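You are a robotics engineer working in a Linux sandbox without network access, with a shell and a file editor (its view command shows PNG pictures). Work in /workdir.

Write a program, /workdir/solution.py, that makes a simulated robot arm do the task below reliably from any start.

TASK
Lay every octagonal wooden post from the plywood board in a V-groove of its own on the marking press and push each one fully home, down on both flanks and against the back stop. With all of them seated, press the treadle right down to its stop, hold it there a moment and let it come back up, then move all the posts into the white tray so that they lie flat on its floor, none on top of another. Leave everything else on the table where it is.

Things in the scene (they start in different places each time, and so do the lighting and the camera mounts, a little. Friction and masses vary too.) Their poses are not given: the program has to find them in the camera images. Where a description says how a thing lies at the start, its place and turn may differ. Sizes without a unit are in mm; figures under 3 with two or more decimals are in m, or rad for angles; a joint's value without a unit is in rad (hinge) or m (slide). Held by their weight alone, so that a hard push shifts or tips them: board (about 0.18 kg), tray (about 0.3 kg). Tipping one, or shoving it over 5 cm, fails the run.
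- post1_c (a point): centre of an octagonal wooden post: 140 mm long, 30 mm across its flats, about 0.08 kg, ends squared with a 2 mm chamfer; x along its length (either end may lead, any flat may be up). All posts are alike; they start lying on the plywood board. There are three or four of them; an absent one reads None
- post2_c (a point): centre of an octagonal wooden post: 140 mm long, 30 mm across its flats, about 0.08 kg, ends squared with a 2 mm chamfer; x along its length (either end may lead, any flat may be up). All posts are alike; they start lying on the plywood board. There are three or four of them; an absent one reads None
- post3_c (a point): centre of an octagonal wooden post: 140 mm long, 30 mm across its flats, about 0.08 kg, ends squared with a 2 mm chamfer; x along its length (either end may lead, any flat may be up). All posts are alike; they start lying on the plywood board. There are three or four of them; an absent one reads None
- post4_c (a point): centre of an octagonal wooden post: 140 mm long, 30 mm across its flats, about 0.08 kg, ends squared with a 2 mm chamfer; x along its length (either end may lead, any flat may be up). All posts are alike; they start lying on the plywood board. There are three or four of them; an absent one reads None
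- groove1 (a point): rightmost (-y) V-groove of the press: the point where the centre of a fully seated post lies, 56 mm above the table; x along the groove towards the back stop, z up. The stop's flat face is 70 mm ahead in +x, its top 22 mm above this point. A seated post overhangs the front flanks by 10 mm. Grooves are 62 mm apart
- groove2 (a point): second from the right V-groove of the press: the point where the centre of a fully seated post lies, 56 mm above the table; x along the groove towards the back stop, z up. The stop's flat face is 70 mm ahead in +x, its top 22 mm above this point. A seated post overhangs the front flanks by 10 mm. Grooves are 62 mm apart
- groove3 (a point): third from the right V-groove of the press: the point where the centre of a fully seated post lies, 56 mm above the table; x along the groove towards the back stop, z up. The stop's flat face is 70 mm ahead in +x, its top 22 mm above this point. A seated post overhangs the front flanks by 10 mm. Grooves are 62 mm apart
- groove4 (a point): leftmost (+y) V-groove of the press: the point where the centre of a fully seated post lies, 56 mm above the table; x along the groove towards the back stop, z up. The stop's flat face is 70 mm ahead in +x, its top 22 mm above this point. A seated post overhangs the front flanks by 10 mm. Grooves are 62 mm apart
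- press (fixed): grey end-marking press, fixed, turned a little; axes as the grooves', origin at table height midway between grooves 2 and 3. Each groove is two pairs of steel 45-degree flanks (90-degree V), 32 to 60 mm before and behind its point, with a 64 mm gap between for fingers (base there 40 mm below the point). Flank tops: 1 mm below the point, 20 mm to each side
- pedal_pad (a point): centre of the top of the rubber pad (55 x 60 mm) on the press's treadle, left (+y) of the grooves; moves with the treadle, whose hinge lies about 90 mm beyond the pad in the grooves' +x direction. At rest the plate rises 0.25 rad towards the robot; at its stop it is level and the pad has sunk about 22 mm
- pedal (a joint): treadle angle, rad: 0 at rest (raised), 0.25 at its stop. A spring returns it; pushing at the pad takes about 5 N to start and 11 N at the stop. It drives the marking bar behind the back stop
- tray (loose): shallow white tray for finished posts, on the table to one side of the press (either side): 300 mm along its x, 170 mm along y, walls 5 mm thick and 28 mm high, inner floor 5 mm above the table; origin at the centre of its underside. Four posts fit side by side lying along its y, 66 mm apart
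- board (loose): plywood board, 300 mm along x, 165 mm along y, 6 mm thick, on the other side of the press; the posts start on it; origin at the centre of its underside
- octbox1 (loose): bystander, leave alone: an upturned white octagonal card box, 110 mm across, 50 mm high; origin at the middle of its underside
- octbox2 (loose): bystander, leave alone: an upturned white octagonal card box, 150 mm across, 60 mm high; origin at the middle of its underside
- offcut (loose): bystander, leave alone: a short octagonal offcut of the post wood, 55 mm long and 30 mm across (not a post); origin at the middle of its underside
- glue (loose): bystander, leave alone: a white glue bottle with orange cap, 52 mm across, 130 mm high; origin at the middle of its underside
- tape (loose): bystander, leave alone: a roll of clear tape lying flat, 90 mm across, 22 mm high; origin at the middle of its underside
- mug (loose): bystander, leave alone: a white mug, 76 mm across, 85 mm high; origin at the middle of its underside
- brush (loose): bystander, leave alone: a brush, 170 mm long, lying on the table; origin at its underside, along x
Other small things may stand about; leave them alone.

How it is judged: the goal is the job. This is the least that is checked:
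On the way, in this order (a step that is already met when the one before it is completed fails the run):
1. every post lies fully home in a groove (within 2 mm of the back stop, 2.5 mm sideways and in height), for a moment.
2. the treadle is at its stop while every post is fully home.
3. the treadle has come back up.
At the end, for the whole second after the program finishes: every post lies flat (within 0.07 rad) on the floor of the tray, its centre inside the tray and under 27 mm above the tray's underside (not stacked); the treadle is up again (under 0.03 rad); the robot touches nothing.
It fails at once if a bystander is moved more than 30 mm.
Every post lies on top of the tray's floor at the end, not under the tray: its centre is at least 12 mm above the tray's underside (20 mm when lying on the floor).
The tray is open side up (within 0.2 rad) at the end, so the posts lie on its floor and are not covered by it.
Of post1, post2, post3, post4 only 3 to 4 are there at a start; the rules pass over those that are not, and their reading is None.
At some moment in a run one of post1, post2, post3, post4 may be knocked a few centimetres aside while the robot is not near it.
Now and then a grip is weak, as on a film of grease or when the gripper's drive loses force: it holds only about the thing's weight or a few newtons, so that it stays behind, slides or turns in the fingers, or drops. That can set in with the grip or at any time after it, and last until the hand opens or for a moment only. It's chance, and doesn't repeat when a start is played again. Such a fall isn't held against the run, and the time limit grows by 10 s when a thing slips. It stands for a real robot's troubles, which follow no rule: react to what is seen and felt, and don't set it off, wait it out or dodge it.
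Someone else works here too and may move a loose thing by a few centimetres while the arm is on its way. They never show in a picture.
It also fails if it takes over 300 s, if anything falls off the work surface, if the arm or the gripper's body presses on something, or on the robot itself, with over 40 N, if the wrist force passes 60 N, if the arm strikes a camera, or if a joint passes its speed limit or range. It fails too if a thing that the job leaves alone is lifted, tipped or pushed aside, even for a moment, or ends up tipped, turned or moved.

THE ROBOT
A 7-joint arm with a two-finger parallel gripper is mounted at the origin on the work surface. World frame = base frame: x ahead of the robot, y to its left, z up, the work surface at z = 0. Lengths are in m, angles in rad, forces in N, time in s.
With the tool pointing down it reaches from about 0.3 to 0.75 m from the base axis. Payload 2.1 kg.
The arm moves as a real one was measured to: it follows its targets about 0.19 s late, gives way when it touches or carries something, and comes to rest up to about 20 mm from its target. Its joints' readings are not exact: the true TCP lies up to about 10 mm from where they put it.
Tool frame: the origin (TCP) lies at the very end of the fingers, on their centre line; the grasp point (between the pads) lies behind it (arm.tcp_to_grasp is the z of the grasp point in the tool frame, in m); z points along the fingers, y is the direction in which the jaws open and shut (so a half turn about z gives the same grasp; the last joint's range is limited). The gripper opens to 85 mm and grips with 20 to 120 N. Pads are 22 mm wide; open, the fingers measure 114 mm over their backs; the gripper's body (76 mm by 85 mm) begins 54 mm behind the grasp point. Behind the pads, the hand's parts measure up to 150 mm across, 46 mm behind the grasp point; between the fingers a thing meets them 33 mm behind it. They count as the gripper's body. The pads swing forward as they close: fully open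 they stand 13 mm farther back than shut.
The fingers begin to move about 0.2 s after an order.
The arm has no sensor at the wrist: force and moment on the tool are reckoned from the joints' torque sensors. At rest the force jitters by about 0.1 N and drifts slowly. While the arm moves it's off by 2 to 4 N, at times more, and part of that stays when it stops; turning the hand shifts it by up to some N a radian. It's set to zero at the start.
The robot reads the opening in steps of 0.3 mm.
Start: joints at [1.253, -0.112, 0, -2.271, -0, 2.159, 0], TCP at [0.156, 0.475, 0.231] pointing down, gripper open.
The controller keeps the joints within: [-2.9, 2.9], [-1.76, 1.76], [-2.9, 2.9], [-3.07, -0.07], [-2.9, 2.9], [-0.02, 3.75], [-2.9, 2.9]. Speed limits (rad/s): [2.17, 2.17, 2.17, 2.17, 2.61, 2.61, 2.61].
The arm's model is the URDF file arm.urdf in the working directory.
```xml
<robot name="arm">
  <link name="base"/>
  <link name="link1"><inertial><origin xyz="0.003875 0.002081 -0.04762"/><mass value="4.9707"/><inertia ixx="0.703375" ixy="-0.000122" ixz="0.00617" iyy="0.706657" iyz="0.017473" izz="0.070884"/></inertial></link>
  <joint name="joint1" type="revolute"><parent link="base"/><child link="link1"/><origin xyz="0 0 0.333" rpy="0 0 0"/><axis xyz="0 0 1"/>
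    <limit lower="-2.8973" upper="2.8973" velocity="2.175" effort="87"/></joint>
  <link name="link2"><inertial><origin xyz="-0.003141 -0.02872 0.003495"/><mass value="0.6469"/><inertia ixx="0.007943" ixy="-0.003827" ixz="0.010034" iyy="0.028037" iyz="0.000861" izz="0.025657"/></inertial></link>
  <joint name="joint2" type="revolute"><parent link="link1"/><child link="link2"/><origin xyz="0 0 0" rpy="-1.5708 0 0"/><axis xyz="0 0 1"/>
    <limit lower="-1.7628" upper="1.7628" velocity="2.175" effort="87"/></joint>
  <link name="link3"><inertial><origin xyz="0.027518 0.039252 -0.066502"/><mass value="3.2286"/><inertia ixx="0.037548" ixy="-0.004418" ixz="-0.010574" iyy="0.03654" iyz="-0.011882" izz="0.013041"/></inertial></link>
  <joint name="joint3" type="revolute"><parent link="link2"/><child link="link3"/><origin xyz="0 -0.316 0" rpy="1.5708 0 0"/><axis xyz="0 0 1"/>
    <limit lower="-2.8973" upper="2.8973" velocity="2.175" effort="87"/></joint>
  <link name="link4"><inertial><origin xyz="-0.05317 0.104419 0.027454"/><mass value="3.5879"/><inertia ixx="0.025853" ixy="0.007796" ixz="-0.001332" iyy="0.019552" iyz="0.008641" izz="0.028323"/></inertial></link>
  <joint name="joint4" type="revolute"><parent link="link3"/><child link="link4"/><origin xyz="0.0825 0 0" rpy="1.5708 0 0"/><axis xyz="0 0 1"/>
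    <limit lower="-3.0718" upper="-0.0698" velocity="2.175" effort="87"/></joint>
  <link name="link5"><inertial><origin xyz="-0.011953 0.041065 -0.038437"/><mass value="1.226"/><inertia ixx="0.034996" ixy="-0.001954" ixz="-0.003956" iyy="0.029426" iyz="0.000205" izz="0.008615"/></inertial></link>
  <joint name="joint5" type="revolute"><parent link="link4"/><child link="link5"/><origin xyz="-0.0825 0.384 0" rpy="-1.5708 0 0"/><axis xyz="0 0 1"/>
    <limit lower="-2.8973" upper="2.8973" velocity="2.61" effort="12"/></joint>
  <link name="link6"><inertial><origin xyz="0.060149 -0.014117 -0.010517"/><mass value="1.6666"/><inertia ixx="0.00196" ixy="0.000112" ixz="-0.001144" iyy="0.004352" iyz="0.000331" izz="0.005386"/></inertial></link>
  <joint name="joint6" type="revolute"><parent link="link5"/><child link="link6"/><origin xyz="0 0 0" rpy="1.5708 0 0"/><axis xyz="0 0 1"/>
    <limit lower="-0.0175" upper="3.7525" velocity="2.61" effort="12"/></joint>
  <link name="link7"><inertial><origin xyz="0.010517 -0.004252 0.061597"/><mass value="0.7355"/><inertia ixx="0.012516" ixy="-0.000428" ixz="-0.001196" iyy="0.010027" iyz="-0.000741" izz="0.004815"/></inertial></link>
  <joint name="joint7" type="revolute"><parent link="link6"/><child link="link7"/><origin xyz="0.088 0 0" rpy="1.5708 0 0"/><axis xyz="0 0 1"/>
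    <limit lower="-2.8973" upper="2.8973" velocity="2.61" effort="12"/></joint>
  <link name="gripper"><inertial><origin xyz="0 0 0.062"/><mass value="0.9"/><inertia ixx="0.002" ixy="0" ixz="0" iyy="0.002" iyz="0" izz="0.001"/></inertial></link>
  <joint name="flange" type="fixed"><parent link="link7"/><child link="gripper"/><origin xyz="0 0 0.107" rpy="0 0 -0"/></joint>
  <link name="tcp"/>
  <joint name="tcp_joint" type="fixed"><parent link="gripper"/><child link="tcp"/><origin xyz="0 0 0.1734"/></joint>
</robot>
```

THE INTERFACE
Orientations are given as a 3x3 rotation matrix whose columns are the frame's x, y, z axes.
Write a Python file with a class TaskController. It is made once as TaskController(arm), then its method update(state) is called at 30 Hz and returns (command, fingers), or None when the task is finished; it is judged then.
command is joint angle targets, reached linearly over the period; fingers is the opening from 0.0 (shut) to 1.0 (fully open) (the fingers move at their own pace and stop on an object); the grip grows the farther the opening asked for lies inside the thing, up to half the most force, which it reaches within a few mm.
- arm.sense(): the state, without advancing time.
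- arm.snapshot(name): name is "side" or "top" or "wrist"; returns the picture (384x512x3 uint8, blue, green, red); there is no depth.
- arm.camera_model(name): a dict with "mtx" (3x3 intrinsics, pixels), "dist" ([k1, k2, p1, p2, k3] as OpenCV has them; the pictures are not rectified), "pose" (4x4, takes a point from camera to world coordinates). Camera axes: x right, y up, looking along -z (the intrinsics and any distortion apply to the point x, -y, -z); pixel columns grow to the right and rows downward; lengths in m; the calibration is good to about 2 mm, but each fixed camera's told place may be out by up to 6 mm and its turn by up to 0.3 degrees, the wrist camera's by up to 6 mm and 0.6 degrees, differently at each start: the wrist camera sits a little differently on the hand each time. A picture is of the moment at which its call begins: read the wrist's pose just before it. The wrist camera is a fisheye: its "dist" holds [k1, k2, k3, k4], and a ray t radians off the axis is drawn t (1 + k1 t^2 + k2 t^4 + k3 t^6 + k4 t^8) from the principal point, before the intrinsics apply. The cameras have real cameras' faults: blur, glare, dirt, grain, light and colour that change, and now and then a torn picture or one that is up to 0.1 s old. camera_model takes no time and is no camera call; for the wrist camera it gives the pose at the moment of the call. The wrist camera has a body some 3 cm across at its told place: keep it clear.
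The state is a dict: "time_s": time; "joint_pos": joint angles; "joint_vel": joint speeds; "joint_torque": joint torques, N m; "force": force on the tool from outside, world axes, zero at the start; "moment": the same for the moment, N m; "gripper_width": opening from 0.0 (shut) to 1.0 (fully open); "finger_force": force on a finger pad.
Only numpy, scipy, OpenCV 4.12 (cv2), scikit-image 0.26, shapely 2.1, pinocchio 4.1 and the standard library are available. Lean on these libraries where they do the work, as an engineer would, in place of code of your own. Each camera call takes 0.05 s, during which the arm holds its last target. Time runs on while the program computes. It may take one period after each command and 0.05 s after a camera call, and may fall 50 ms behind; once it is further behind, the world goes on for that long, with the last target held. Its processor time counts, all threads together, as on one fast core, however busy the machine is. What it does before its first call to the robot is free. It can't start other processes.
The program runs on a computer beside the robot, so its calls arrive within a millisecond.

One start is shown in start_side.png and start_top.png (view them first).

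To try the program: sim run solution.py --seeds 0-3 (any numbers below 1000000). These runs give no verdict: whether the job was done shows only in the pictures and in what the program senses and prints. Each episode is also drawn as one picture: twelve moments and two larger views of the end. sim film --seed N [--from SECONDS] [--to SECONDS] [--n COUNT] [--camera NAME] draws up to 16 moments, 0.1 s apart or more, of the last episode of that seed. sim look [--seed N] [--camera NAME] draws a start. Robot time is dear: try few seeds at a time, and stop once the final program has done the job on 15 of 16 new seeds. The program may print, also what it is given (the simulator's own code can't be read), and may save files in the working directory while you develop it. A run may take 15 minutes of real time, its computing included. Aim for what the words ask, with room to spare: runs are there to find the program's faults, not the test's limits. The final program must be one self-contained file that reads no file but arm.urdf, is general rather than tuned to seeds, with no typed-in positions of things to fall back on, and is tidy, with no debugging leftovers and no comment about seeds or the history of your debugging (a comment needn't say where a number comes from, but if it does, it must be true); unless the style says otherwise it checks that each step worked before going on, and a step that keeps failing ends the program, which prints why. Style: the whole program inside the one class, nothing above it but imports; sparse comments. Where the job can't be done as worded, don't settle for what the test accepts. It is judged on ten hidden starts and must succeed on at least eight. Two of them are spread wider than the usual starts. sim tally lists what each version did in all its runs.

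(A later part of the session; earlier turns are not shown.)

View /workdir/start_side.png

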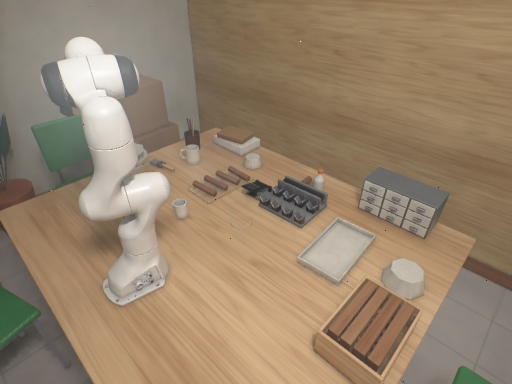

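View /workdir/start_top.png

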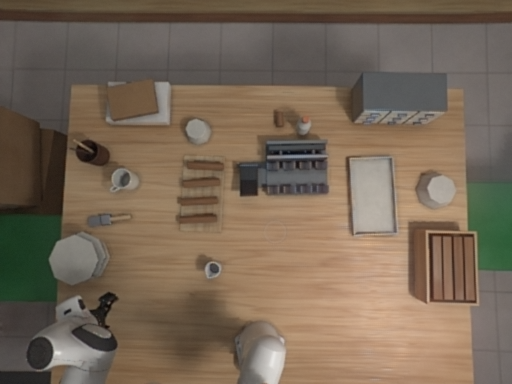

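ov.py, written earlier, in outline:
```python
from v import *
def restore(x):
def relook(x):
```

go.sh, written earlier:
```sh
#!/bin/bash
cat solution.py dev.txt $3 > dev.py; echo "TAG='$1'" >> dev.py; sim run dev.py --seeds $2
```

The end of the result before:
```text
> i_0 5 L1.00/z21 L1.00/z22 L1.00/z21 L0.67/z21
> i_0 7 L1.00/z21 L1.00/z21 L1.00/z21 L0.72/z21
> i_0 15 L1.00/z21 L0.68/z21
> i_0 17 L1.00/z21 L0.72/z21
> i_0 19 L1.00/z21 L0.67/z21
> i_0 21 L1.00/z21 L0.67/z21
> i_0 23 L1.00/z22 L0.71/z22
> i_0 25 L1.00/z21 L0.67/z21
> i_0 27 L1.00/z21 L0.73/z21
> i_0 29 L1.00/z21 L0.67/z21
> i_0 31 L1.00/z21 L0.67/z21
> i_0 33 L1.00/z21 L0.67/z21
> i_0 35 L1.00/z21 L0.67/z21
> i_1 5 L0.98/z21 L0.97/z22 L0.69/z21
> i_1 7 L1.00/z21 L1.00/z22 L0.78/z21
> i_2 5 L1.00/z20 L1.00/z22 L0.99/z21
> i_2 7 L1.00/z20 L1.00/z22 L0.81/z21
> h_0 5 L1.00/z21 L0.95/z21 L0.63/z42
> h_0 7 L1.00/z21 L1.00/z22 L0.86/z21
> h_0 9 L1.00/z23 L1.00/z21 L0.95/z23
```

```bash
cd /workdir && python3 -m pyflakes solution.py 2>&1 | head; awk 'length>135' solution.py; sim run solution.py --seeds 100-103
```

```text
        blobs = [Polygon(corner + step * c[:, 0]).buffer(.002) for c in cv2.findContours(grey, cv2.RETR_EXTERNAL, cv2.CHAIN_APPROX_SIMPLE)[0]]
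seed 100: ran (119.57 s, 1.96 s of it while the program computed)
  peaks (forces smoothed over 0.04 s; joint_speed as a share of its limit): {'wrist_N': 28.35, 'joint_speed': 0.55}; upsets: ['post4 knocked at 8.7 s']
  printed:
      5.5 s  4 posts found
     64.0 s  treadle down 23.2 mm under 28.3 N, the last 7 N moved it 0.2 mm
    117.9 s  done: 4 posts marked and in the tray
seed 101: ran (140.32 s, 4.03 s of it while the program computed)
  peaks (forces smoothed over 0.04 s; joint_speed as a share of its limit): {'wrist_N': 29.42, 'joint_speed': 0.56}; upsets: ['post1 knocked at 45.1 s']
  printed:
      6.2 s  4 posts found
     28.4 s  the post slipped from the fingers
     87.8 s  treadle down 21.9 mm under 29.0 N, the last 7 N moved it 0.2 mm
    138.6 s  done: 4 posts marked and in the tray
seed 102: ran (223.73 s, 8.03 s of it while the program computed)
  peaks (forces smoothed over 0.04 s; joint_speed as a share of its limit): {'wrist_N': 28.42, 'joint_speed': 0.55}; upsets: ['tray was moved 26 mm at 1.6 s', 'post3 knocked at 11.9 s']
  printed:
      5.5 s  3 posts found
     22.0 s  the fingers met something on the way down
     30.5 s  a post had to be moved to make room for the fingers
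     49.1 s  the post is not where it was
     56.5 s  the post has turned in the fingers
     67.9 s  the post has turned in the fingers
     79.3 s  the post has turned in the fingers
     90.7 s  the post has turned in the fingers
    105.3 s  the post has turned in the fingers
    126.0 s  the post has turned in the fingers
    143.6 s  the post has turned in the fingers
    171.6 s  treadle down 23.5 mm under 28.0 N, the last 7 N moved it 0.2 mm
    180.3 s  the post has turned in the fingers
    190.7 s  the post has turned in the fingers
    201.3 s  the post has turned in the fingers
    211.8 s  the post has turned in the fingers
    222.3 s  the post has turned in the fingers
    222.3 s  stopped: too many setbacks, the last: the post has turned in the fingers
seed 103: ran (122.52 s, 2.38 s of it while the program computed)
  peaks (forces smoothed over 0.04 s; joint_speed as a share of its limit): {'wrist_N': 29.83, 'joint_speed': 0.56}; upsets: ['tray was moved 18 mm at 1.5 s', 'post3 knocked at 25.0 s']
  printed:
      5.3 s  4 posts found
     46.4 s  the post is not where it was
     68.1 s  treadle down 22.9 mm under 28.3 N, the last 7 N moved it 0.2 mm
    120.8 s  done: 4 posts marked and in the tray
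seed 100 drawn, picture: /workdir/pics/film_35_100.png
seed 101 drawn, picture: /workdir/pics/film_35_101.png
seed 102 drawn, picture: /workdir/pics/film_35_102.png
seed 103 drawn, picture: /workdir/pics/film_35_103.png
4 run
```

```bash
cd /workdir && sim tally | tail -2; ./go.sh j 102 | head -30; cut -c1-210 d/j_0.txt | head -90
```

```text
version 10, dev.py: 4 runs, on seeds 18-21; peak wrist force 30 N, highest fall 42 mm, largest shift of a thing to be left alone 4 mm
version 11, solution.py as it stands: 4 runs, on seeds 100-103; peak wrist force 30 N, highest fall 40 mm, largest shift of a thing to be left alone 4 mm
seed 102: ran (190.05 s, 4.73 s of it while the program computed)
  peaks (forces smoothed over 0.04 s; joint_speed as a share of its limit): {'wrist_N': 15.25, 'joint_speed': 0.55}; upsets: ['tray was moved 26 mm at 1.6 s', 'post3 knocked at 12.0 s']
  printed:
      5.5 s  3 posts found
     22.0 s  the fingers met something on the way down
     30.5 s  a post had to be moved to make room for the fingers
     52.2 s  the post has turned in the fingers
     63.5 s  the post has turned in the fingers
     74.9 s  the post has turned in the fingers
     86.4 s  the post has turned in the fingers
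     97.8 s  the post has turned in the fingers
    109.1 s  the post has turned in the fingers
    120.4 s  the post has turned in the fingers
    131.6 s  the post has turned in the fingers
    142.9 s  the post has turned in the fingers
    154.2 s  the post has turned in the fingers
    165.4 s  the post has turned in the fingers
    176.7 s  the post has turned in the fingers
    188.1 s  the post has turned in the fingers
    188.1 s  stopped: too many setbacks, the last: the post has turned in the fingers
    saved j_0
seed 102 drawn, picture: /workdir/pics/film_36_102.png
1 run
  3.0 mount [ 3.5 -0.1 -3.4]
  5.5 look#3 at [  490.   -354.5   170.  -1570.8     0. ] press [522.5 -39.1   0.9  79.8   1.6  -0.6] tray [440. 325.   0.  60.] False grip  known 0
  5.5       loose [ 416.7 -315.4   22.3 1513.9    0.3] q 1.00
  5.5       loose [ 490.2 -319.9   22.8 1480.7    0.2] q 1.00
  5.5       loose [ 560.  -319.8   22.2 1533.3    0.3] q 1.00
  5.5 SAY 3 posts found
  7.9 look#4 at [  416.7  -315.4    58.3 -1627.7     0. ] press [522.5 -39.1   0.9  79.8   1.6  -0.6] tray [440. 325.   0.  60.] False grip  known 3
  7.9       loose [ 489.  -320.6   23.  1487.7   -0.7]
  7.9       loose [ 415.3 -316.1   22.3 1517.8    1.4]
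 13.6 look#6 at [497.4  52.7  96.   80.7   0. ] press [520.9 -40.3   1.8  80.9  -1.    0.3] tray [440. 325.   0.  60.] False grip [11.9 -0.4 11.   0.7  0.5] known 2
 20.8 look#7 at [  560.   -319.8    58.2 -1608.3     0. ] press [520.9 -40.3   1.8  80.9  -1.    0.3] tray [440. 325.   0.  60.] False grip  known 3
 20.8       loose [ 558.1 -316.7   22.  1526.     2.5]
 22.0 SAY the fingers met something on the way down
 23.7 look#8 at [  559.4  -353.9   170.  -1570.8     0. ] press [520.9 -40.3   1.8  80.9  -1.    0.3] tray [440. 325.   0.  60.] False grip  known 3
 23.7       loose [ 559.9 -318.1   23.3 1513.8    0.4] q 1.00
 23.7       loose [ 527.7 -291.2   22.5 1474.7   -0. ] q 1.00
 26.2 look#9 at [  523.   -290.8    58.5 -1666.9     0. ] press [520.9 -40.3   1.8  80.9  -1.    0.3] tray [440. 325.   0.  60.] False grip  known 3
 26.2       loose [ 558.5 -318.3   22.9 1521.7    1.7]
 26.2       loose [ 526.4 -291.1   22.4 1483.     0.5]
 26.7 rake [  525.4  -303.     11.4 -1658.6    -0. ] -0.008582240277212848 -1
 30.5 SAY a post had to be moved to make room for the fingers
 32.3 look#10 at [  493.4  -350.9   170.  -1570.8     0. ] press [520.9 -40.3   1.8  80.9  -1.    0.3] tray [440. 325.   0.  60.] False grip  known 3
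 32.3       loose [ 560.2 -319.8   22.7 1519.2    0.4] q 1.00
 32.3       loose [ 516.3 -291.9   22.9 1482.5    0. ] q 1.00
 34.8 look#11 at [  512.2  -291.5    58.9 -1659.1     0. ] press [520.9 -40.3   1.8  80.9  -1.    0.3] tray [440. 325.   0.  60.] False grip  known 3
 34.8       loose [ 558.2 -322.    22.4 1513.8    2. ]
 34.8       loose [ 514.6 -290.1   23.2 1480.8    0.5]
 41.8 look#13 at [524.9  -8.5  96.7  79.7  -0. ] press [522.2 -40.6   1.7  80.5  -2.    1.8] tray [440. 325.   0.  60.] False grip [-12.7  -0.4  11.    1.3  -0.6] known 2
 49.0 look#14 at [  558.9  -310.     58.4 -1627.8     0. ] press [522.2 -40.6   1.7  80.5  -2.    1.8] tray [440. 325.   0.  60.] False grip  known 3
 49.0       loose [ 561.7 -317.7   23.  1499.5    2.1]
 52.2 SAY the post has turned in the fingers
 58.0 look#16 at [  560.8  -379.7   170.  -1570.8     0. ] press [522.2 -40.6   1.7  80.5  -2.    1.8] tray [440. 325.   0.  60.] False grip  known 2
 58.0       loose [ 563.  -318.8   23.4 1495.9    0.1] q 1.00
 60.4 look#17 at [  563.9  -306.8    59.4 -1645.7     0. ] press [522.2 -40.6   1.7  80.5  -2.    1.8] tray [440. 325.   0.  60.] False grip  known 3
 60.4       loose [ 561.1 -317.9   23.5 1497.5    0.8]
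 63.5 SAY the post has turned in the fingers
 69.4 look#19 at [  560.2  -379.9   170.  -1570.8     0. ] press [522.2 -40.6   1.7  80.5  -2.    1.8] tray [440. 325.   0.  60.] False grip  known 2
 69.4       loose [ 562.5 -318.2   23.3 1492.8    0.1] q 1.00
 71.8 look#20 at [  563.5  -306.2    59.3 -1648.8     0. ] press [522.2 -40.6   1.7  80.5  -2.    1.8] tray [440. 325.   0.  60.] False grip  known 3
 71.8       loose [ 560.6 -317.4   23.4 1494.4    0.5]
 74.9 SAY the post has turned in the fingers
 80.8 look#22 at [  559.7  -379.4   170.  -1570.8     0. ] press [522.2 -40.6   1.7  80.5  -2.    1.8] tray [440. 325.   0.  60.] False grip  known 2
 80.8       loose [ 562.2 -317.4   23.4 1489.9    0.1] q 1.00
 83.2 look#23 at [  563.1  -305.5    59.4 -1651.6     0. ] press [522.2 -40.6   1.7  80.5  -2.    1.8] tray [440. 325.   0.  60.] False grip  known 3
 83.2       loose [ 560.3 -316.5   23.5 1491.8    0.7]
 86.4 SAY the post has turned in the fingers
 92.2 look#25 at [  559.3  -378.5   170.  -1570.8     0. ] press [522.2 -40.6   1.7  80.5  -2.    1.8] tray [440. 325.   0.  60.] False grip  known 2
 92.2       loose [ 561.8 -316.8   23.5 1486.6    0.1] q 1.00
 94.6 look#26 at [  562.8  -304.8    59.5 -1655.      0. ] press [522.2 -40.6   1.7  80.5  -2.    1.8] tray [440. 325.   0.  60.] False grip  known 3
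 94.6       loose [ 559.9 -315.9   23.5 1489.2    1. ]
 97.8 SAY the post has turned in the fingers
103.6 look#28 at [  558.9  -377.8   170.  -1570.8     0. ] press [522.2 -40.6   1.7  80.5  -2.    1.8] tray [440. 325.   0.  60.] False grip  known 2
103.6       loose [ 561.4 -316.2   23.6 1484.3    0.1] q 1.00
106.0 look#29 at [  562.4  -304.3    59.6 -1657.3     0. ] press [522.2 -40.6   1.7  80.5  -2.    1.8] tray [440. 325.   0.  60.] False grip  known 3
106.0       loose [ 559.4 -315.3   23.7 1486.8    0.9]
109.1 SAY the post has turned in the fingers
114.9 look#31 at [  561.5  -340.4   170.  -1570.8     0. ] press [522.2 -40.6   1.7  80.5  -2.    1.8] tray [440. 325.   0.  60.] False grip  known 2
114.9       loose [ 561.1 -316.1   23.6 1485.2    0.2] q 1.00
117.2 look#32 at [  562.1  -304.1    59.6 -1656.4     0. ] press [522.2 -40.6   1.7  80.5  -2.    1.8] tray [440. 325.   0.  60.] False grip  known 3
117.2       loose [ 559.7 -315.1   23.7 1485.     0.6]
120.4 SAY the post has turned in the fingers
126.2 look#34 at [  561.9  -340.2   170.  -1570.8     0. ] press [522.2 -40.6   1.7  80.5  -2.    1.8] tray [440. 325.   0.  60.] False grip  known 2
126.2       loose [ 561.5 -316.2   23.5 1483.7    0.2] q 1.00
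128.5 look#35 at [  562.5  -304.3    59.5 -1657.9     0. ] press [522.2 -40.6   1.7  80.5  -2.    1.8] tray [440. 325.   0.  60.] False grip  known 3
128.5       loose [ 560.1 -315.3   23.6 1485.     0.8]
131.6 SAY the post has turned in the fingers
137.5 look#37 at [  562.2  -340.4   170.  -1570.8     0. ] press [522.2 -40.6   1.7  80.5  -2.    1.8] tray [440. 325.   0.  60.] False grip  known 2
137.5       loose [ 561.8 -316.3   23.6 1482.6    0.2] q 1.00
139.8 look#38 at [  562.8  -304.4    59.6 -1659.      0. ] press [522.2 -40.6   1.7  80.5  -2.    1.8] tray [440. 325.   0.  60.] False grip  known 3
139.8       loose [ 560.4 -315.4   23.6 1483.8    0.9]
142.9 SAY the post has turned in the fingers
148.8 look#40 at [  562.6  -340.5   170.  -1570.8     0. ] press [522.2 -40.6   1.7  80.5  -2.    1.8] tray [440. 325.   0.  60.] False grip  known 2
148.8       loose [ 562.1 -316.3   23.8 1481.6    0.2] q 1.00
151.1 look#41 at [  563.1  -304.3    59.8 -1660.      0. ] press [522.2 -40.6   1.7  80.5  -2.    1.8] tray [440. 325.   0.  60.] False grip  known 3
151.1       loose [ 560.7 -315.5   23.8 1481.7    0.7]
154.2 SAY the post has turned in the fingers
160.0 look#43 at [  562.9  -340.6   170.  -1570.8     0. ] press [522.2 -40.6   1.7  80.5  -2.    1.8] tray [440. 325.   0.  60.] False grip  known 2
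160.0       loose [ 562.4 -316.5   23.9 1480.1    0.2] q 1.00
162.3 look#44 at [  563.5  -304.6    59.9 -1661.5     0. ] press [522.2 -40.6   1.7  80.5  -2.    1.8] tray [440. 325.   0.  60.] False grip  known 3
162.3       loose [ 561.1 -315.7   23.9 1481.4    0.7]
165.4 SAY the post has turned in the fingers
171.3 look#46 at [  563.3  -340.8   170.  -1570.8     0. ] press [522.2 -40.6   1.7  80.5  -2.    1.8] tray [440. 325.   0.  60.] False grip  known 2
171.3       loose [ 562.7 -316.7   23.8 1478.     0.2] q 1.00
173.6 look#47 at [  563.8  -304.7    59.8 -1663.6     0. ] press [522.2 -40.6   1.7  80.5  -2.    1.8] tray [440. 325.   0.  60.] False grip  known 3
173.6       loose [ 561.4 -315.7   23.8 1479.5    0.9]
176.7 SAY the post has turned in the fingers
182.6 look#49 at [  563.7  -340.8   170.  -1570.8     0. ] press [522.2 -40.6   1.7  80.5  -2.    1.8] tray [440. 325.   0.  60.] False grip  known 2
182.6       loose [ 563.1 -316.8   23.7 1477.     0.2] q 1.00
184.9 look#50 at [  564.2  -304.8    59.7 -1664.6     0. ] press [522.2 -40.6   1.7  80.5  -2.    1.8] tray [440. 325.   0.  60.] False grip  known 3
184.9       loose [ 561.7 -315.9   23.7 1479.     0.7]
```

```bash
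cd /workdir && python3 ov.py j_0 5,12,15,18; cat > t6.py <<'E'
from ov import *
np.set_printoptions(precision=3,suppress=True)
n=sys.argv[1]; sh=load(n)[1]
for i,x in enumerate(sh[:30]):
    if not x['holding']: continue
    v=restore(x); eye=NS(**{**vars(v),'pose':c.frame((0,0,0,0,0,np.pi))@c.mount})
    q,g=c.fit_post(eye,c.grip,(.01,.002,.001,.015,.01,.001),(.012,),1)
    ax=c.place(g,np.outer(np.linspace(-.062,.062,25),(1,0,0))); vis=c.visible(eye,ax)
    print(i,x['grip'][:5],round(q,2),g[:5],c.post_coloured(eye,g,1),vis.sum())
E
python3 t6.py j_0
```

View /workdir/m.png

```text
5 [ 0.012  0.     0.011  0.    -0.   ] 1.0 [ 0.012 -0.     0.011 -0.001 -0.   ] True 15
6 [ 0.012 -0.     0.011 -0.001 -0.   ] 0.94 [ 0.012 -0.     0.011  0.001  0.   ] True 15
12 [-0.011  0.     0.011  0.     0.   ] 1.0 [-0.013 -0.     0.011  0.001  0.   ] True 19
13 [-0.013 -0.     0.011  0.001  0.   ] 1.0 [-0.013 -0.     0.011  0.001 -0.001] True 19
15 [-0.013  0.     0.011  0.    -0.001] 1.0 [-0.013 -0.     0.011 -0.001 -0.   ] False 19
18 [-0.013  0.     0.011  0.     0.   ] 1.0 [-0.014 -0.     0.011 -0.002  0.   ] False 19
21 [-0.013  0.     0.011  0.     0.   ] 1.0 [-0.014 -0.     0.011 -0.002  0.   ] False 19
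24 [-0.013  0.     0.011  0.    -0.   ] 0.94 [-0.013 -0.     0.011 -0.002 -0.   ] False 19
27 [-0.013  0.     0.011  0.     0.   ] 0.95 [-0.014 -0.     0.011 -0.002  0.   ] False 19
```

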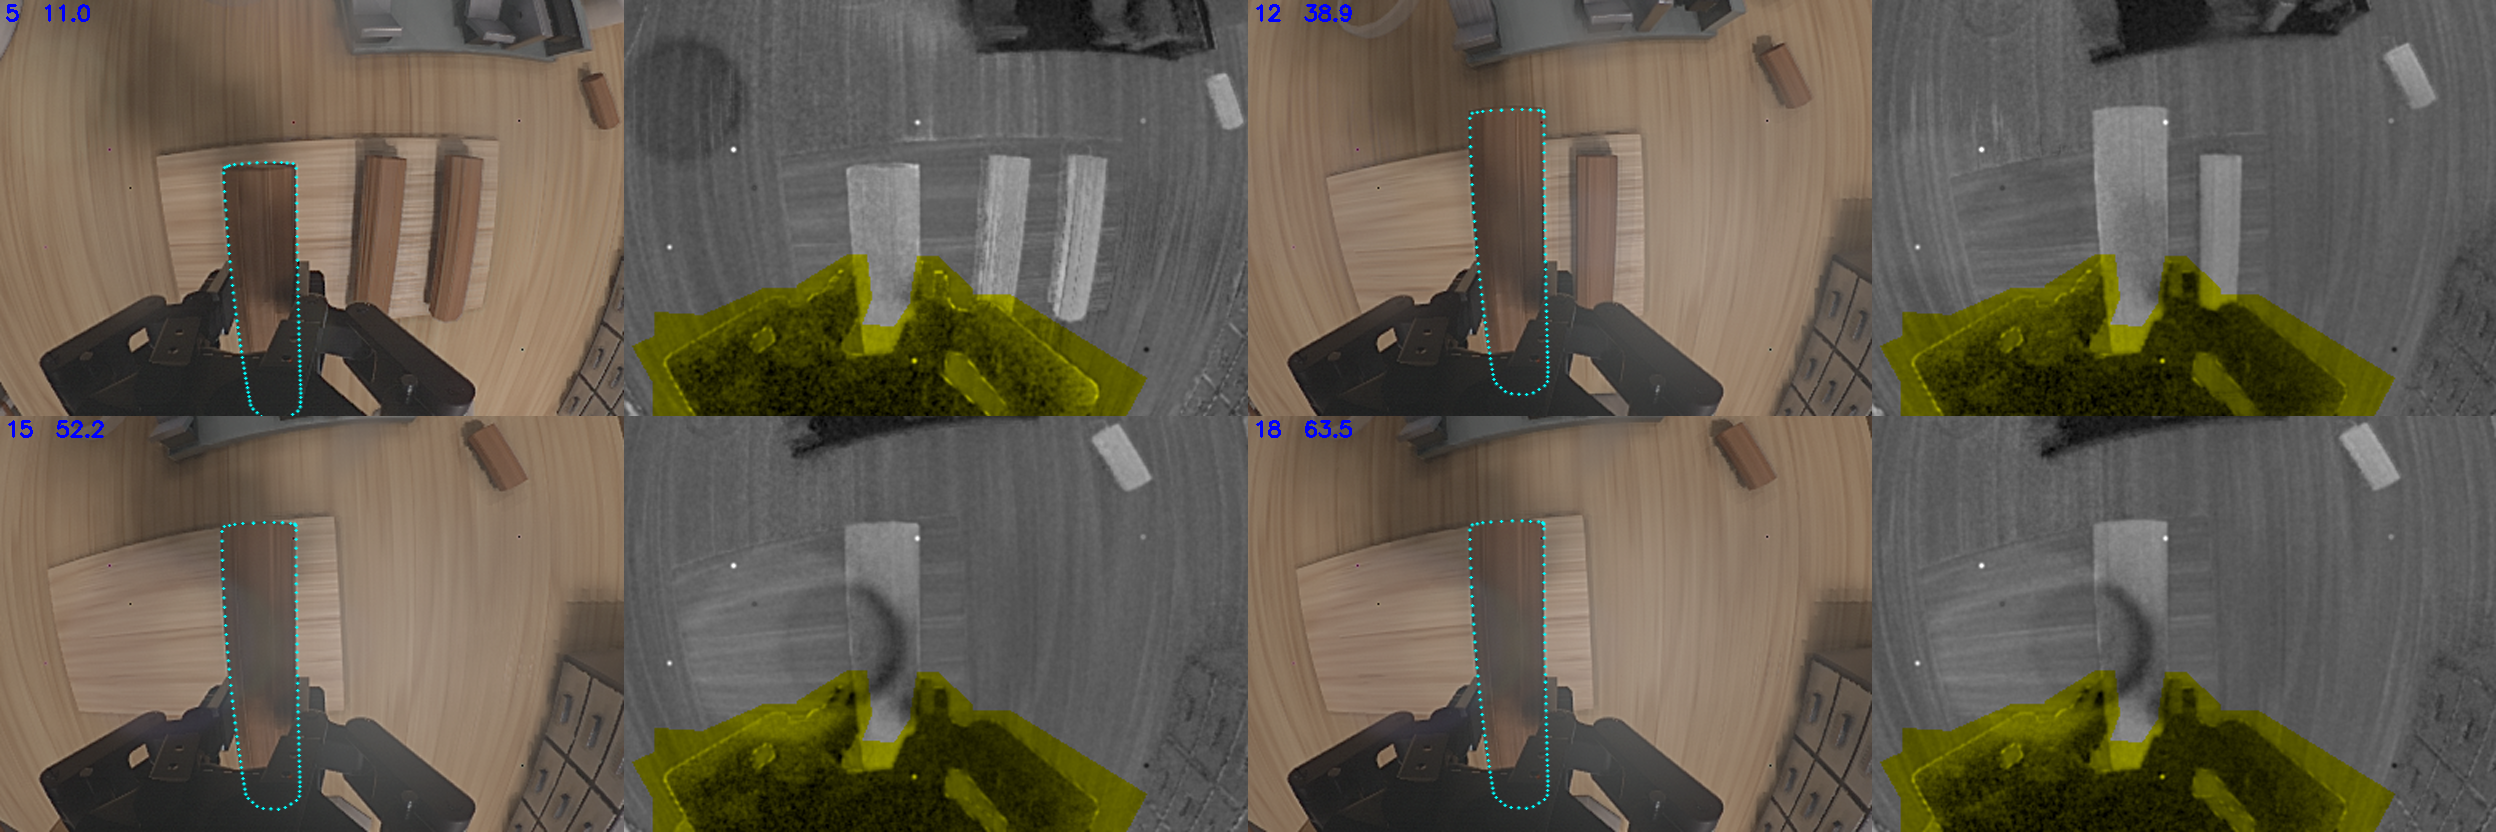

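```bash
cd /workdir && cat > t7.py <<'E'
from ov import *
import glob
np.set_printoptions(precision=2,suppress=True)
orig=c.post_coloured; lastq=[0]
def pc(view,post,quality):
    r=orig(view,post,quality)
    table=c.table_tones(view); axis=c.place(post,np.outer(np.linspace(-.062,.062,25),(1,0,0)))
    u,v=np.int32(c.project(view,axis[c.visible(view,axis)])+.5).T
    if len(u)>=12 and quality!=.9:
        l,w,red=(cv2.blur(view.tones,(5,5))[v,u]-table).T
        if np.percentile(w,35)<-.25*table[1] or not r:
            q=c.fit_post(view,post,(.001,)*6,(.001,),1)[0]
            print(n,i,r,'H' if c.holding else 'G' if c.groove_of(post) is not None else 'T' if c.in_tray(post) else 'L','q%.2f/%.2f'%(quality,q),'w',np.percentile(w,(35,65,85))/table[1],'red',np.percentile(red,(20,50,80)),'l %.2f'%np.percentile(l,65),post[:3]*1000)
    return r
c.post_coloured=pc
for n in sys.argv[1:]:
  for i,x in enumerate(load(n)[1][:60]):
    v=restore(x)
    if x['holding']:
        try: c.check_grip(v)
        except c.Setback: print(n,i,'REJ')
    elif 'scan' in x:
        c.press=x['after']['press']; c.tray=x['after']['tray']; c.find_posts(v,x['scan'][0])
E
python3 t7.py e_0 e_1 e_2 f_0 f_1 f_2 f_3 f_4 f_5 g_0 g_1 g_2 g_3 h_0 h_1 h_2 h_3 i_0 i_1 i_2 i_3 j_0 2>&1 | cut -c1-170
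```

```text
e_1 5 False H q1.00/1.00 w [-0.44 -0.02  0.  ] red [0.05 0.05 0.06] l -0.07 [-0.81 -0.41 10.72]
e_1 5 REJ
e_1 8 True H q1.00/1.00 w [-0.4   0.06  0.08] red [0.02 0.05 0.05] l -0.19 [-0.44 -0.52  9.9 ]
e_1 11 False H q1.00/1.00 w [-0.68 -0.23 -0.21] red [0.01 0.03 0.05] l -0.07 [-1.15 -0.3  10.85]
e_1 11 REJ
e_1 14 False H q1.00/1.00 w [-0.71 -0.36 -0.3 ] red [0.02 0.04 0.05] l -0.16 [ 0.79 -0.27 11.01]
e_1 14 REJ
e_1 30 True H q1.00/1.00 w [-0.3  -0.26 -0.23] red [0.03 0.04 0.04] l 0.03 [ 0.5  -0.28 10.63]
e_2 17 False L q0.60/0.64 w [-0.72  0.63  0.7 ] red [0.   0.14 0.15] l -0.26 [ 621.58 -183.92   76.4 ]
f_2 22 True H q1.00/1.00 w [-0.25 -0.22 -0.15] red [0.04 0.05 0.06] l -0.22 [-0.19 -0.63  9.76]
f_2 33 False L q0.61/0.66 w [-1.06 -0.4   0.05] red [-0.03 -0.01  0.07] l -0.58 [682.71 -18.83  86.31]
f_2 40 False T q0.67/0.67 w [-0.8  -0.04  0.1 ] red [-0.04  0.02  0.07] l -0.20 [567.66 435.87  23.23]
f_3 6 False H q1.00/1.00 w [-0.5  -0.18 -0.13] red [0.04 0.06 0.07] l -0.06 [-0.8  -1.84  7.49]
f_3 6 REJ
f_3 12 False H q1.00/1.00 w [-0.47 -0.38 -0.34] red [0.04 0.07 0.08] l -0.04 [-0.89 -1.41  9.19]
f_3 12 REJ
f_3 15 False H q1.00/1.00 w [-0.46 -0.29 -0.2 ] red [0.06 0.06 0.07] l -0.17 [-1.13 -1.33  8.88]
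f_3 15 REJ
f_3 18 False H q1.00/0.99 w [-0.43 -0.21 -0.15] red [0.04 0.05 0.06] l -0.10 [-11.8   -0.74  10.23]
f_3 18 REJ
f_3 19 False H q1.00/0.99 w [-0.48 -0.35 -0.27] red [0.04 0.07 0.07] l -0.01 [-11.87  -0.88   9.58]
f_3 19 REJ
f_3 23 False H q1.00/1.00 w [-0.43 -0.33 -0.16] red [0.06 0.07 0.07] l -0.18 [-0.43 -0.79 10.11]
f_3 23 REJ
f_3 28 False H q1.00/1.00 w [-0.43 -0.34 -0.17] red [0.05 0.06 0.07] l -0.18 [-0.05 -0.79 10.23]
f_3 28 REJ
f_3 31 False H q1.00/1.00 w [-0.54 -0.2  -0.15] red [0.04 0.06 0.07] l -0.02 [ 0.93 -0.74 10.13]
f_3 31 REJ
f_3 34 True H q1.00/1.00 w [-0.36 -0.28 -0.15] red [0.06 0.07 0.08] l -0.22 [-0.32 -0.8  10.23]
f_3 35 True H q1.00/1.00 w [-0.28 -0.23 -0.15] red [0.04 0.07 0.08] l -0.25 [-0.44 -0.67  9.21]
f_3 37 False H q1.00/1.00 w [-0.51 -0.4  -0.35] red [0.03 0.06 0.08] l -0.12 [-0.12 -0.84 10.12]
f_3 37 REJ
f_3 39 True T q1.00/0.99 w [-0.25 -0.22 -0.19] red [0.07 0.07 0.07] l -0.32 [641.64 359.62  23.27]
f_4 14 True H q1.00/1.00 w [-0.37 -0.27 -0.18] red [0.02 0.03 0.04] l -0.25 [-0.39 -0.89  9.65]
f_5 18 False L q0.60/0.62 w [-1.14  0.27  0.37] red [-0.03  0.    0.06] l -0.40 [567.78  12.73  56.73]
f_5 19 False L q0.62/0.70 w [-0.86  0.35  0.41] red [-0.02  0.04  0.07] l -0.50 [550.27 -77.43  86.27]
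f_5 19 False L q0.63/0.68 w [-0.23  0.11  0.37] red [-0.02 -0.    0.07] l -0.41 [563.92  43.5   70.82]
f_5 23 False L q0.64/0.72 w [0.15 0.35 0.4 ] red [-0.01  0.04  0.06] l -0.36 [ 571.81 -129.93   23.83]
f_5 37 False T q0.64/0.64 w [-0.91  0.15  0.31] red [-0.05  0.01  0.06] l -0.10 [421.95 398.62  17.66]
f_5 39 False L q0.71/0.80 w [-1.1  -0.85  0.15] red [0.   0.02 0.03] l -0.29 [461.48  42.15  64.54]
f_5 40 False G q1.00/0.30 w [-1.21 -0.46  0.03] red [-0.07 -0.02  0.01] l -0.25 [ 457.61 -130.71   56.85]
f_5 41 False T q0.65/0.69 w [-0.84  0.11  0.3 ] red [-0.05  0.01  0.05] l -0.14 [421.07 397.09  21.92]
f_5 47 False T q0.71/0.71 w [-0.61  0.27  0.33] red [-0.02  0.04  0.07] l -0.13 [419.44 400.29  17.41]
f_5 47 False L q0.69/0.68 w [-0.82  0.08  0.27] red [-0.02  0.04  0.09] l -0.01 [373.28 266.83  17.21]
f_5 47 False T q0.71/0.71 w [-0.3   0.31  0.36] red [-0.04  0.06  0.08] l -0.28 [387.38 342.31  16.94]
g_2 12 True H q1.00/1.00 w [-0.36 -0.06 -0.03] red [0.03 0.06 0.08] l 0.05 [ 1.85 -0.42 10.78]
g_2 15 True H q1.00/1.00 w [-0.36 -0.06 -0.03] red [0.05 0.08 0.08] l -0.01 [ 1.19 -0.47 10.79]
h_1 10 True H q1.00/1.00 w [-0.33 -0.26 -0.24] red [0.06 0.06 0.06] l -0.09 [25.63 -0.22 10.4 ]
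h_1 19 True H q1.00/0.87 w [-0.26 -0.18 -0.14] red [0.06 0.07 0.08] l -0.14 [11.04 -1.03  9.4 ]
h_1 26 False L q0.61/0.69 w [-0.78  0.02  0.09] red [-0.04  0.01  0.09] l -0.27 [528.77 -29.99  86.29]
h_1 27 False L q0.61/0.66 w [-0.02  0.04  0.11] red [-0.02  0.08  0.09] l -0.09 [537.07 -65.18  54.44]
h_1 30 True H q1.00/1.00 w [-0.33 -0.29 -0.27] red [0.06 0.06 0.07] l -0.08 [11.58 -0.29 10.92]
h_3 19 False G q1.00/0.26 w [-0.8  -0.67 -0.56] red [-0.07 -0.03 -0.01] l -0.51 [ 516.31 -229.94   57.95]
h_3 26 REJ
h_3 31 REJ
h_3 36 REJ
h_3 37 False H q1.00/0.51 w [-0.71  0.01  0.22] red [-0.09  0.06  0.09] l -0.40 [-13.04  -0.76   8.26]
h_3 37 REJ
h_3 42 REJ
h_3 49 False L q0.69/0.74 w [-0.16 -0.08  0.03] red [0.06 0.06 0.07] l -0.04 [ 548.3  -135.78   43.71]
i_0 5 False L q0.68/0.76 w [-0.36 -0.26 -0.19] red [0.05 0.06 0.07] l 0.06 [ 485.17 -312.34   39.26]
i_0 7 False L q0.72/0.72 w [-0.17 -0.14 -0.12] red [0.07 0.07 0.08] l 0.12 [ 480.43 -311.73   23.01]
i_0 9 True H q1.00/0.90 w [-0.29 -0.25  0.03] red [0.04 0.08 0.08] l -0.07 [11.63 -0.34  9.91]
i_0 12 True H q1.00/1.00 w [-0.36 -0.27 -0.03] red [0.05 0.07 0.08] l -0.11 [12.78 -0.67  9.74]
i_0 15 False L q0.68/0.68 w [-0.19 -0.18 -0.16] red [0.06 0.06 0.07] l 0.03 [ 481.25 -313.15   22.9 ]
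i_0 17 False L q0.72/0.72 w [-0.19 -0.15 -0.12] red [0.06 0.07 0.08] l 0.04 [ 480.55 -313.31   22.86]
i_0 19 False L q0.67/0.67 w [-0.2  -0.16 -0.14] red [0.06 0.07 0.07] l 0.03 [ 483.38 -314.76   22.86]
i_0 21 False L q0.67/0.67 w [-0.22 -0.2  -0.18] red [0.06 0.07 0.07] l 0.03 [ 483.03 -315.19   23.13]
i_0 23 False L q0.72/0.72 w [-0.23 -0.19 -0.17] red [0.06 0.07 0.07] l 0.03 [ 483.44 -315.61   23.16]
i_0 25 False L q0.67/0.67 w [-0.18 -0.16 -0.15] red [0.06 0.07 0.07] l 0.03 [ 485.56 -316.99   23.01]
i_0 27 False L q0.73/0.69 w [-0.24 -0.14 -0.13] red [0.06 0.07 0.07] l 0.03 [ 485.   -317.1    23.05]
i_0 29 False L q0.67/0.67 w [-0.17 -0.16 -0.15] red [0.06 0.07 0.07] l 0.03 [ 487.84 -318.56   22.77]
i_0 31 False L q0.67/0.67 w [-0.18 -0.17 -0.17] red [0.06 0.07 0.07] l 0.04 [ 489.1  -319.63   22.94]
i_0 33 False L q0.67/0.67 w [-0.2  -0.17 -0.17] red [0.06 0.06 0.07] l 0.04 [ 490.39 -320.71   23.06]
i_0 35 False L q0.67/0.67 w [-0.2  -0.18 -0.16] red [0.06 0.06 0.08] l 0.02 [ 491.04 -321.36   23.03]
i_1 18 True H q1.00/0.85 w [-0.39 -0.25 -0.09] red [0.03 0.04 0.06] l -0.41 [-15.08  -1.09   9.82]
i_1 21 True H q1.00/1.00 w [-0.35 -0.33 -0.29] red [0.03 0.04 0.04] l 0.03 [25.62 -0.55 10.78]
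j_0 15 False H q1.00/1.00 w [-0.51 -0.21 -0.07] red [-0.04  0.01  0.05] l -0.32 [-12.71  -0.5   11.27]
j_0 15 REJ
j_0 18 False H q1.00/1.00 w [-0.51 -0.21 -0.06] red [-0.04  0.    0.05] l -0.30 [-13.52  -0.47  11.01]
j_0 18 REJ
j_0 21 False H q1.00/1.00 w [-0.51 -0.19 -0.05] red [-0.04  0.01  0.05] l -0.30 [-13.69  -0.47  11.07]
j_0 21 REJ
j_0 24 False H q1.00/0.94 w [-0.7  -0.48 -0.19] red [-0.03 -0.01  0.05] l -0.22 [-13.47  -0.48  10.99]
j_0 24 REJ
j_0 27 False H q1.00/0.95 w [-0.69 -0.37 -0.26] red [-0.03 -0.    0.03] l -0.25 [-13.65  -0.47  10.93]
j_0 27 REJ
j_0 30 False H q1.00/1.00 w [-0.68 -0.36 -0.06] red [0.01 0.01 0.05] l -0.31 [24.22 -0.37 10.8 ]
j_0 30 REJ
j_0 33 False H q1.00/1.00 w [-0.68 -0.37 -0.05] red [0.01 0.01 0.06] l -0.31 [24.61 -0.32 10.73]
j_0 33 REJ
j_0 36 False H q1.00/1.00 w [-0.68 -0.37 -0.06] red [0.01 0.01 0.05] l -0.30 [24.5  -0.33 10.8 ]
j_0 36 REJ
j_0 39 False H q1.00/1.00 w [-0.69 -0.37 -0.05] red [0.01 0.01 0.05] l -0.31 [24.59 -0.32 10.76]
j_0 39 REJ
j_0 42 False H q1.00/1.00 w [-0.68 -0.35 -0.05] red [0.01 0.01 0.05] l -0.31 [24.57 -0.32 10.73]
j_0 42 REJ
j_0 45 False H q1.00/1.00 w [-0.69 -0.36 -0.07] red [0.01 0.01 0.05] l -0.31 [24.39 -0.32 10.74]
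j_0 45 REJ
j_0 48 False H q1.00/1.00 w [-0.69 -0.4  -0.06] red [0.01 0.01 0.05] l -0.31 [24.58 -0.28 10.75]
j_0 48 REJ
j_0 51 False H q1.00/1.00 w [-0.68 -0.38 -0.07] red [0.01 0.01 0.05] l -0.31 [24.52 -0.35 10.8 ]
j_0 51 REJ
```

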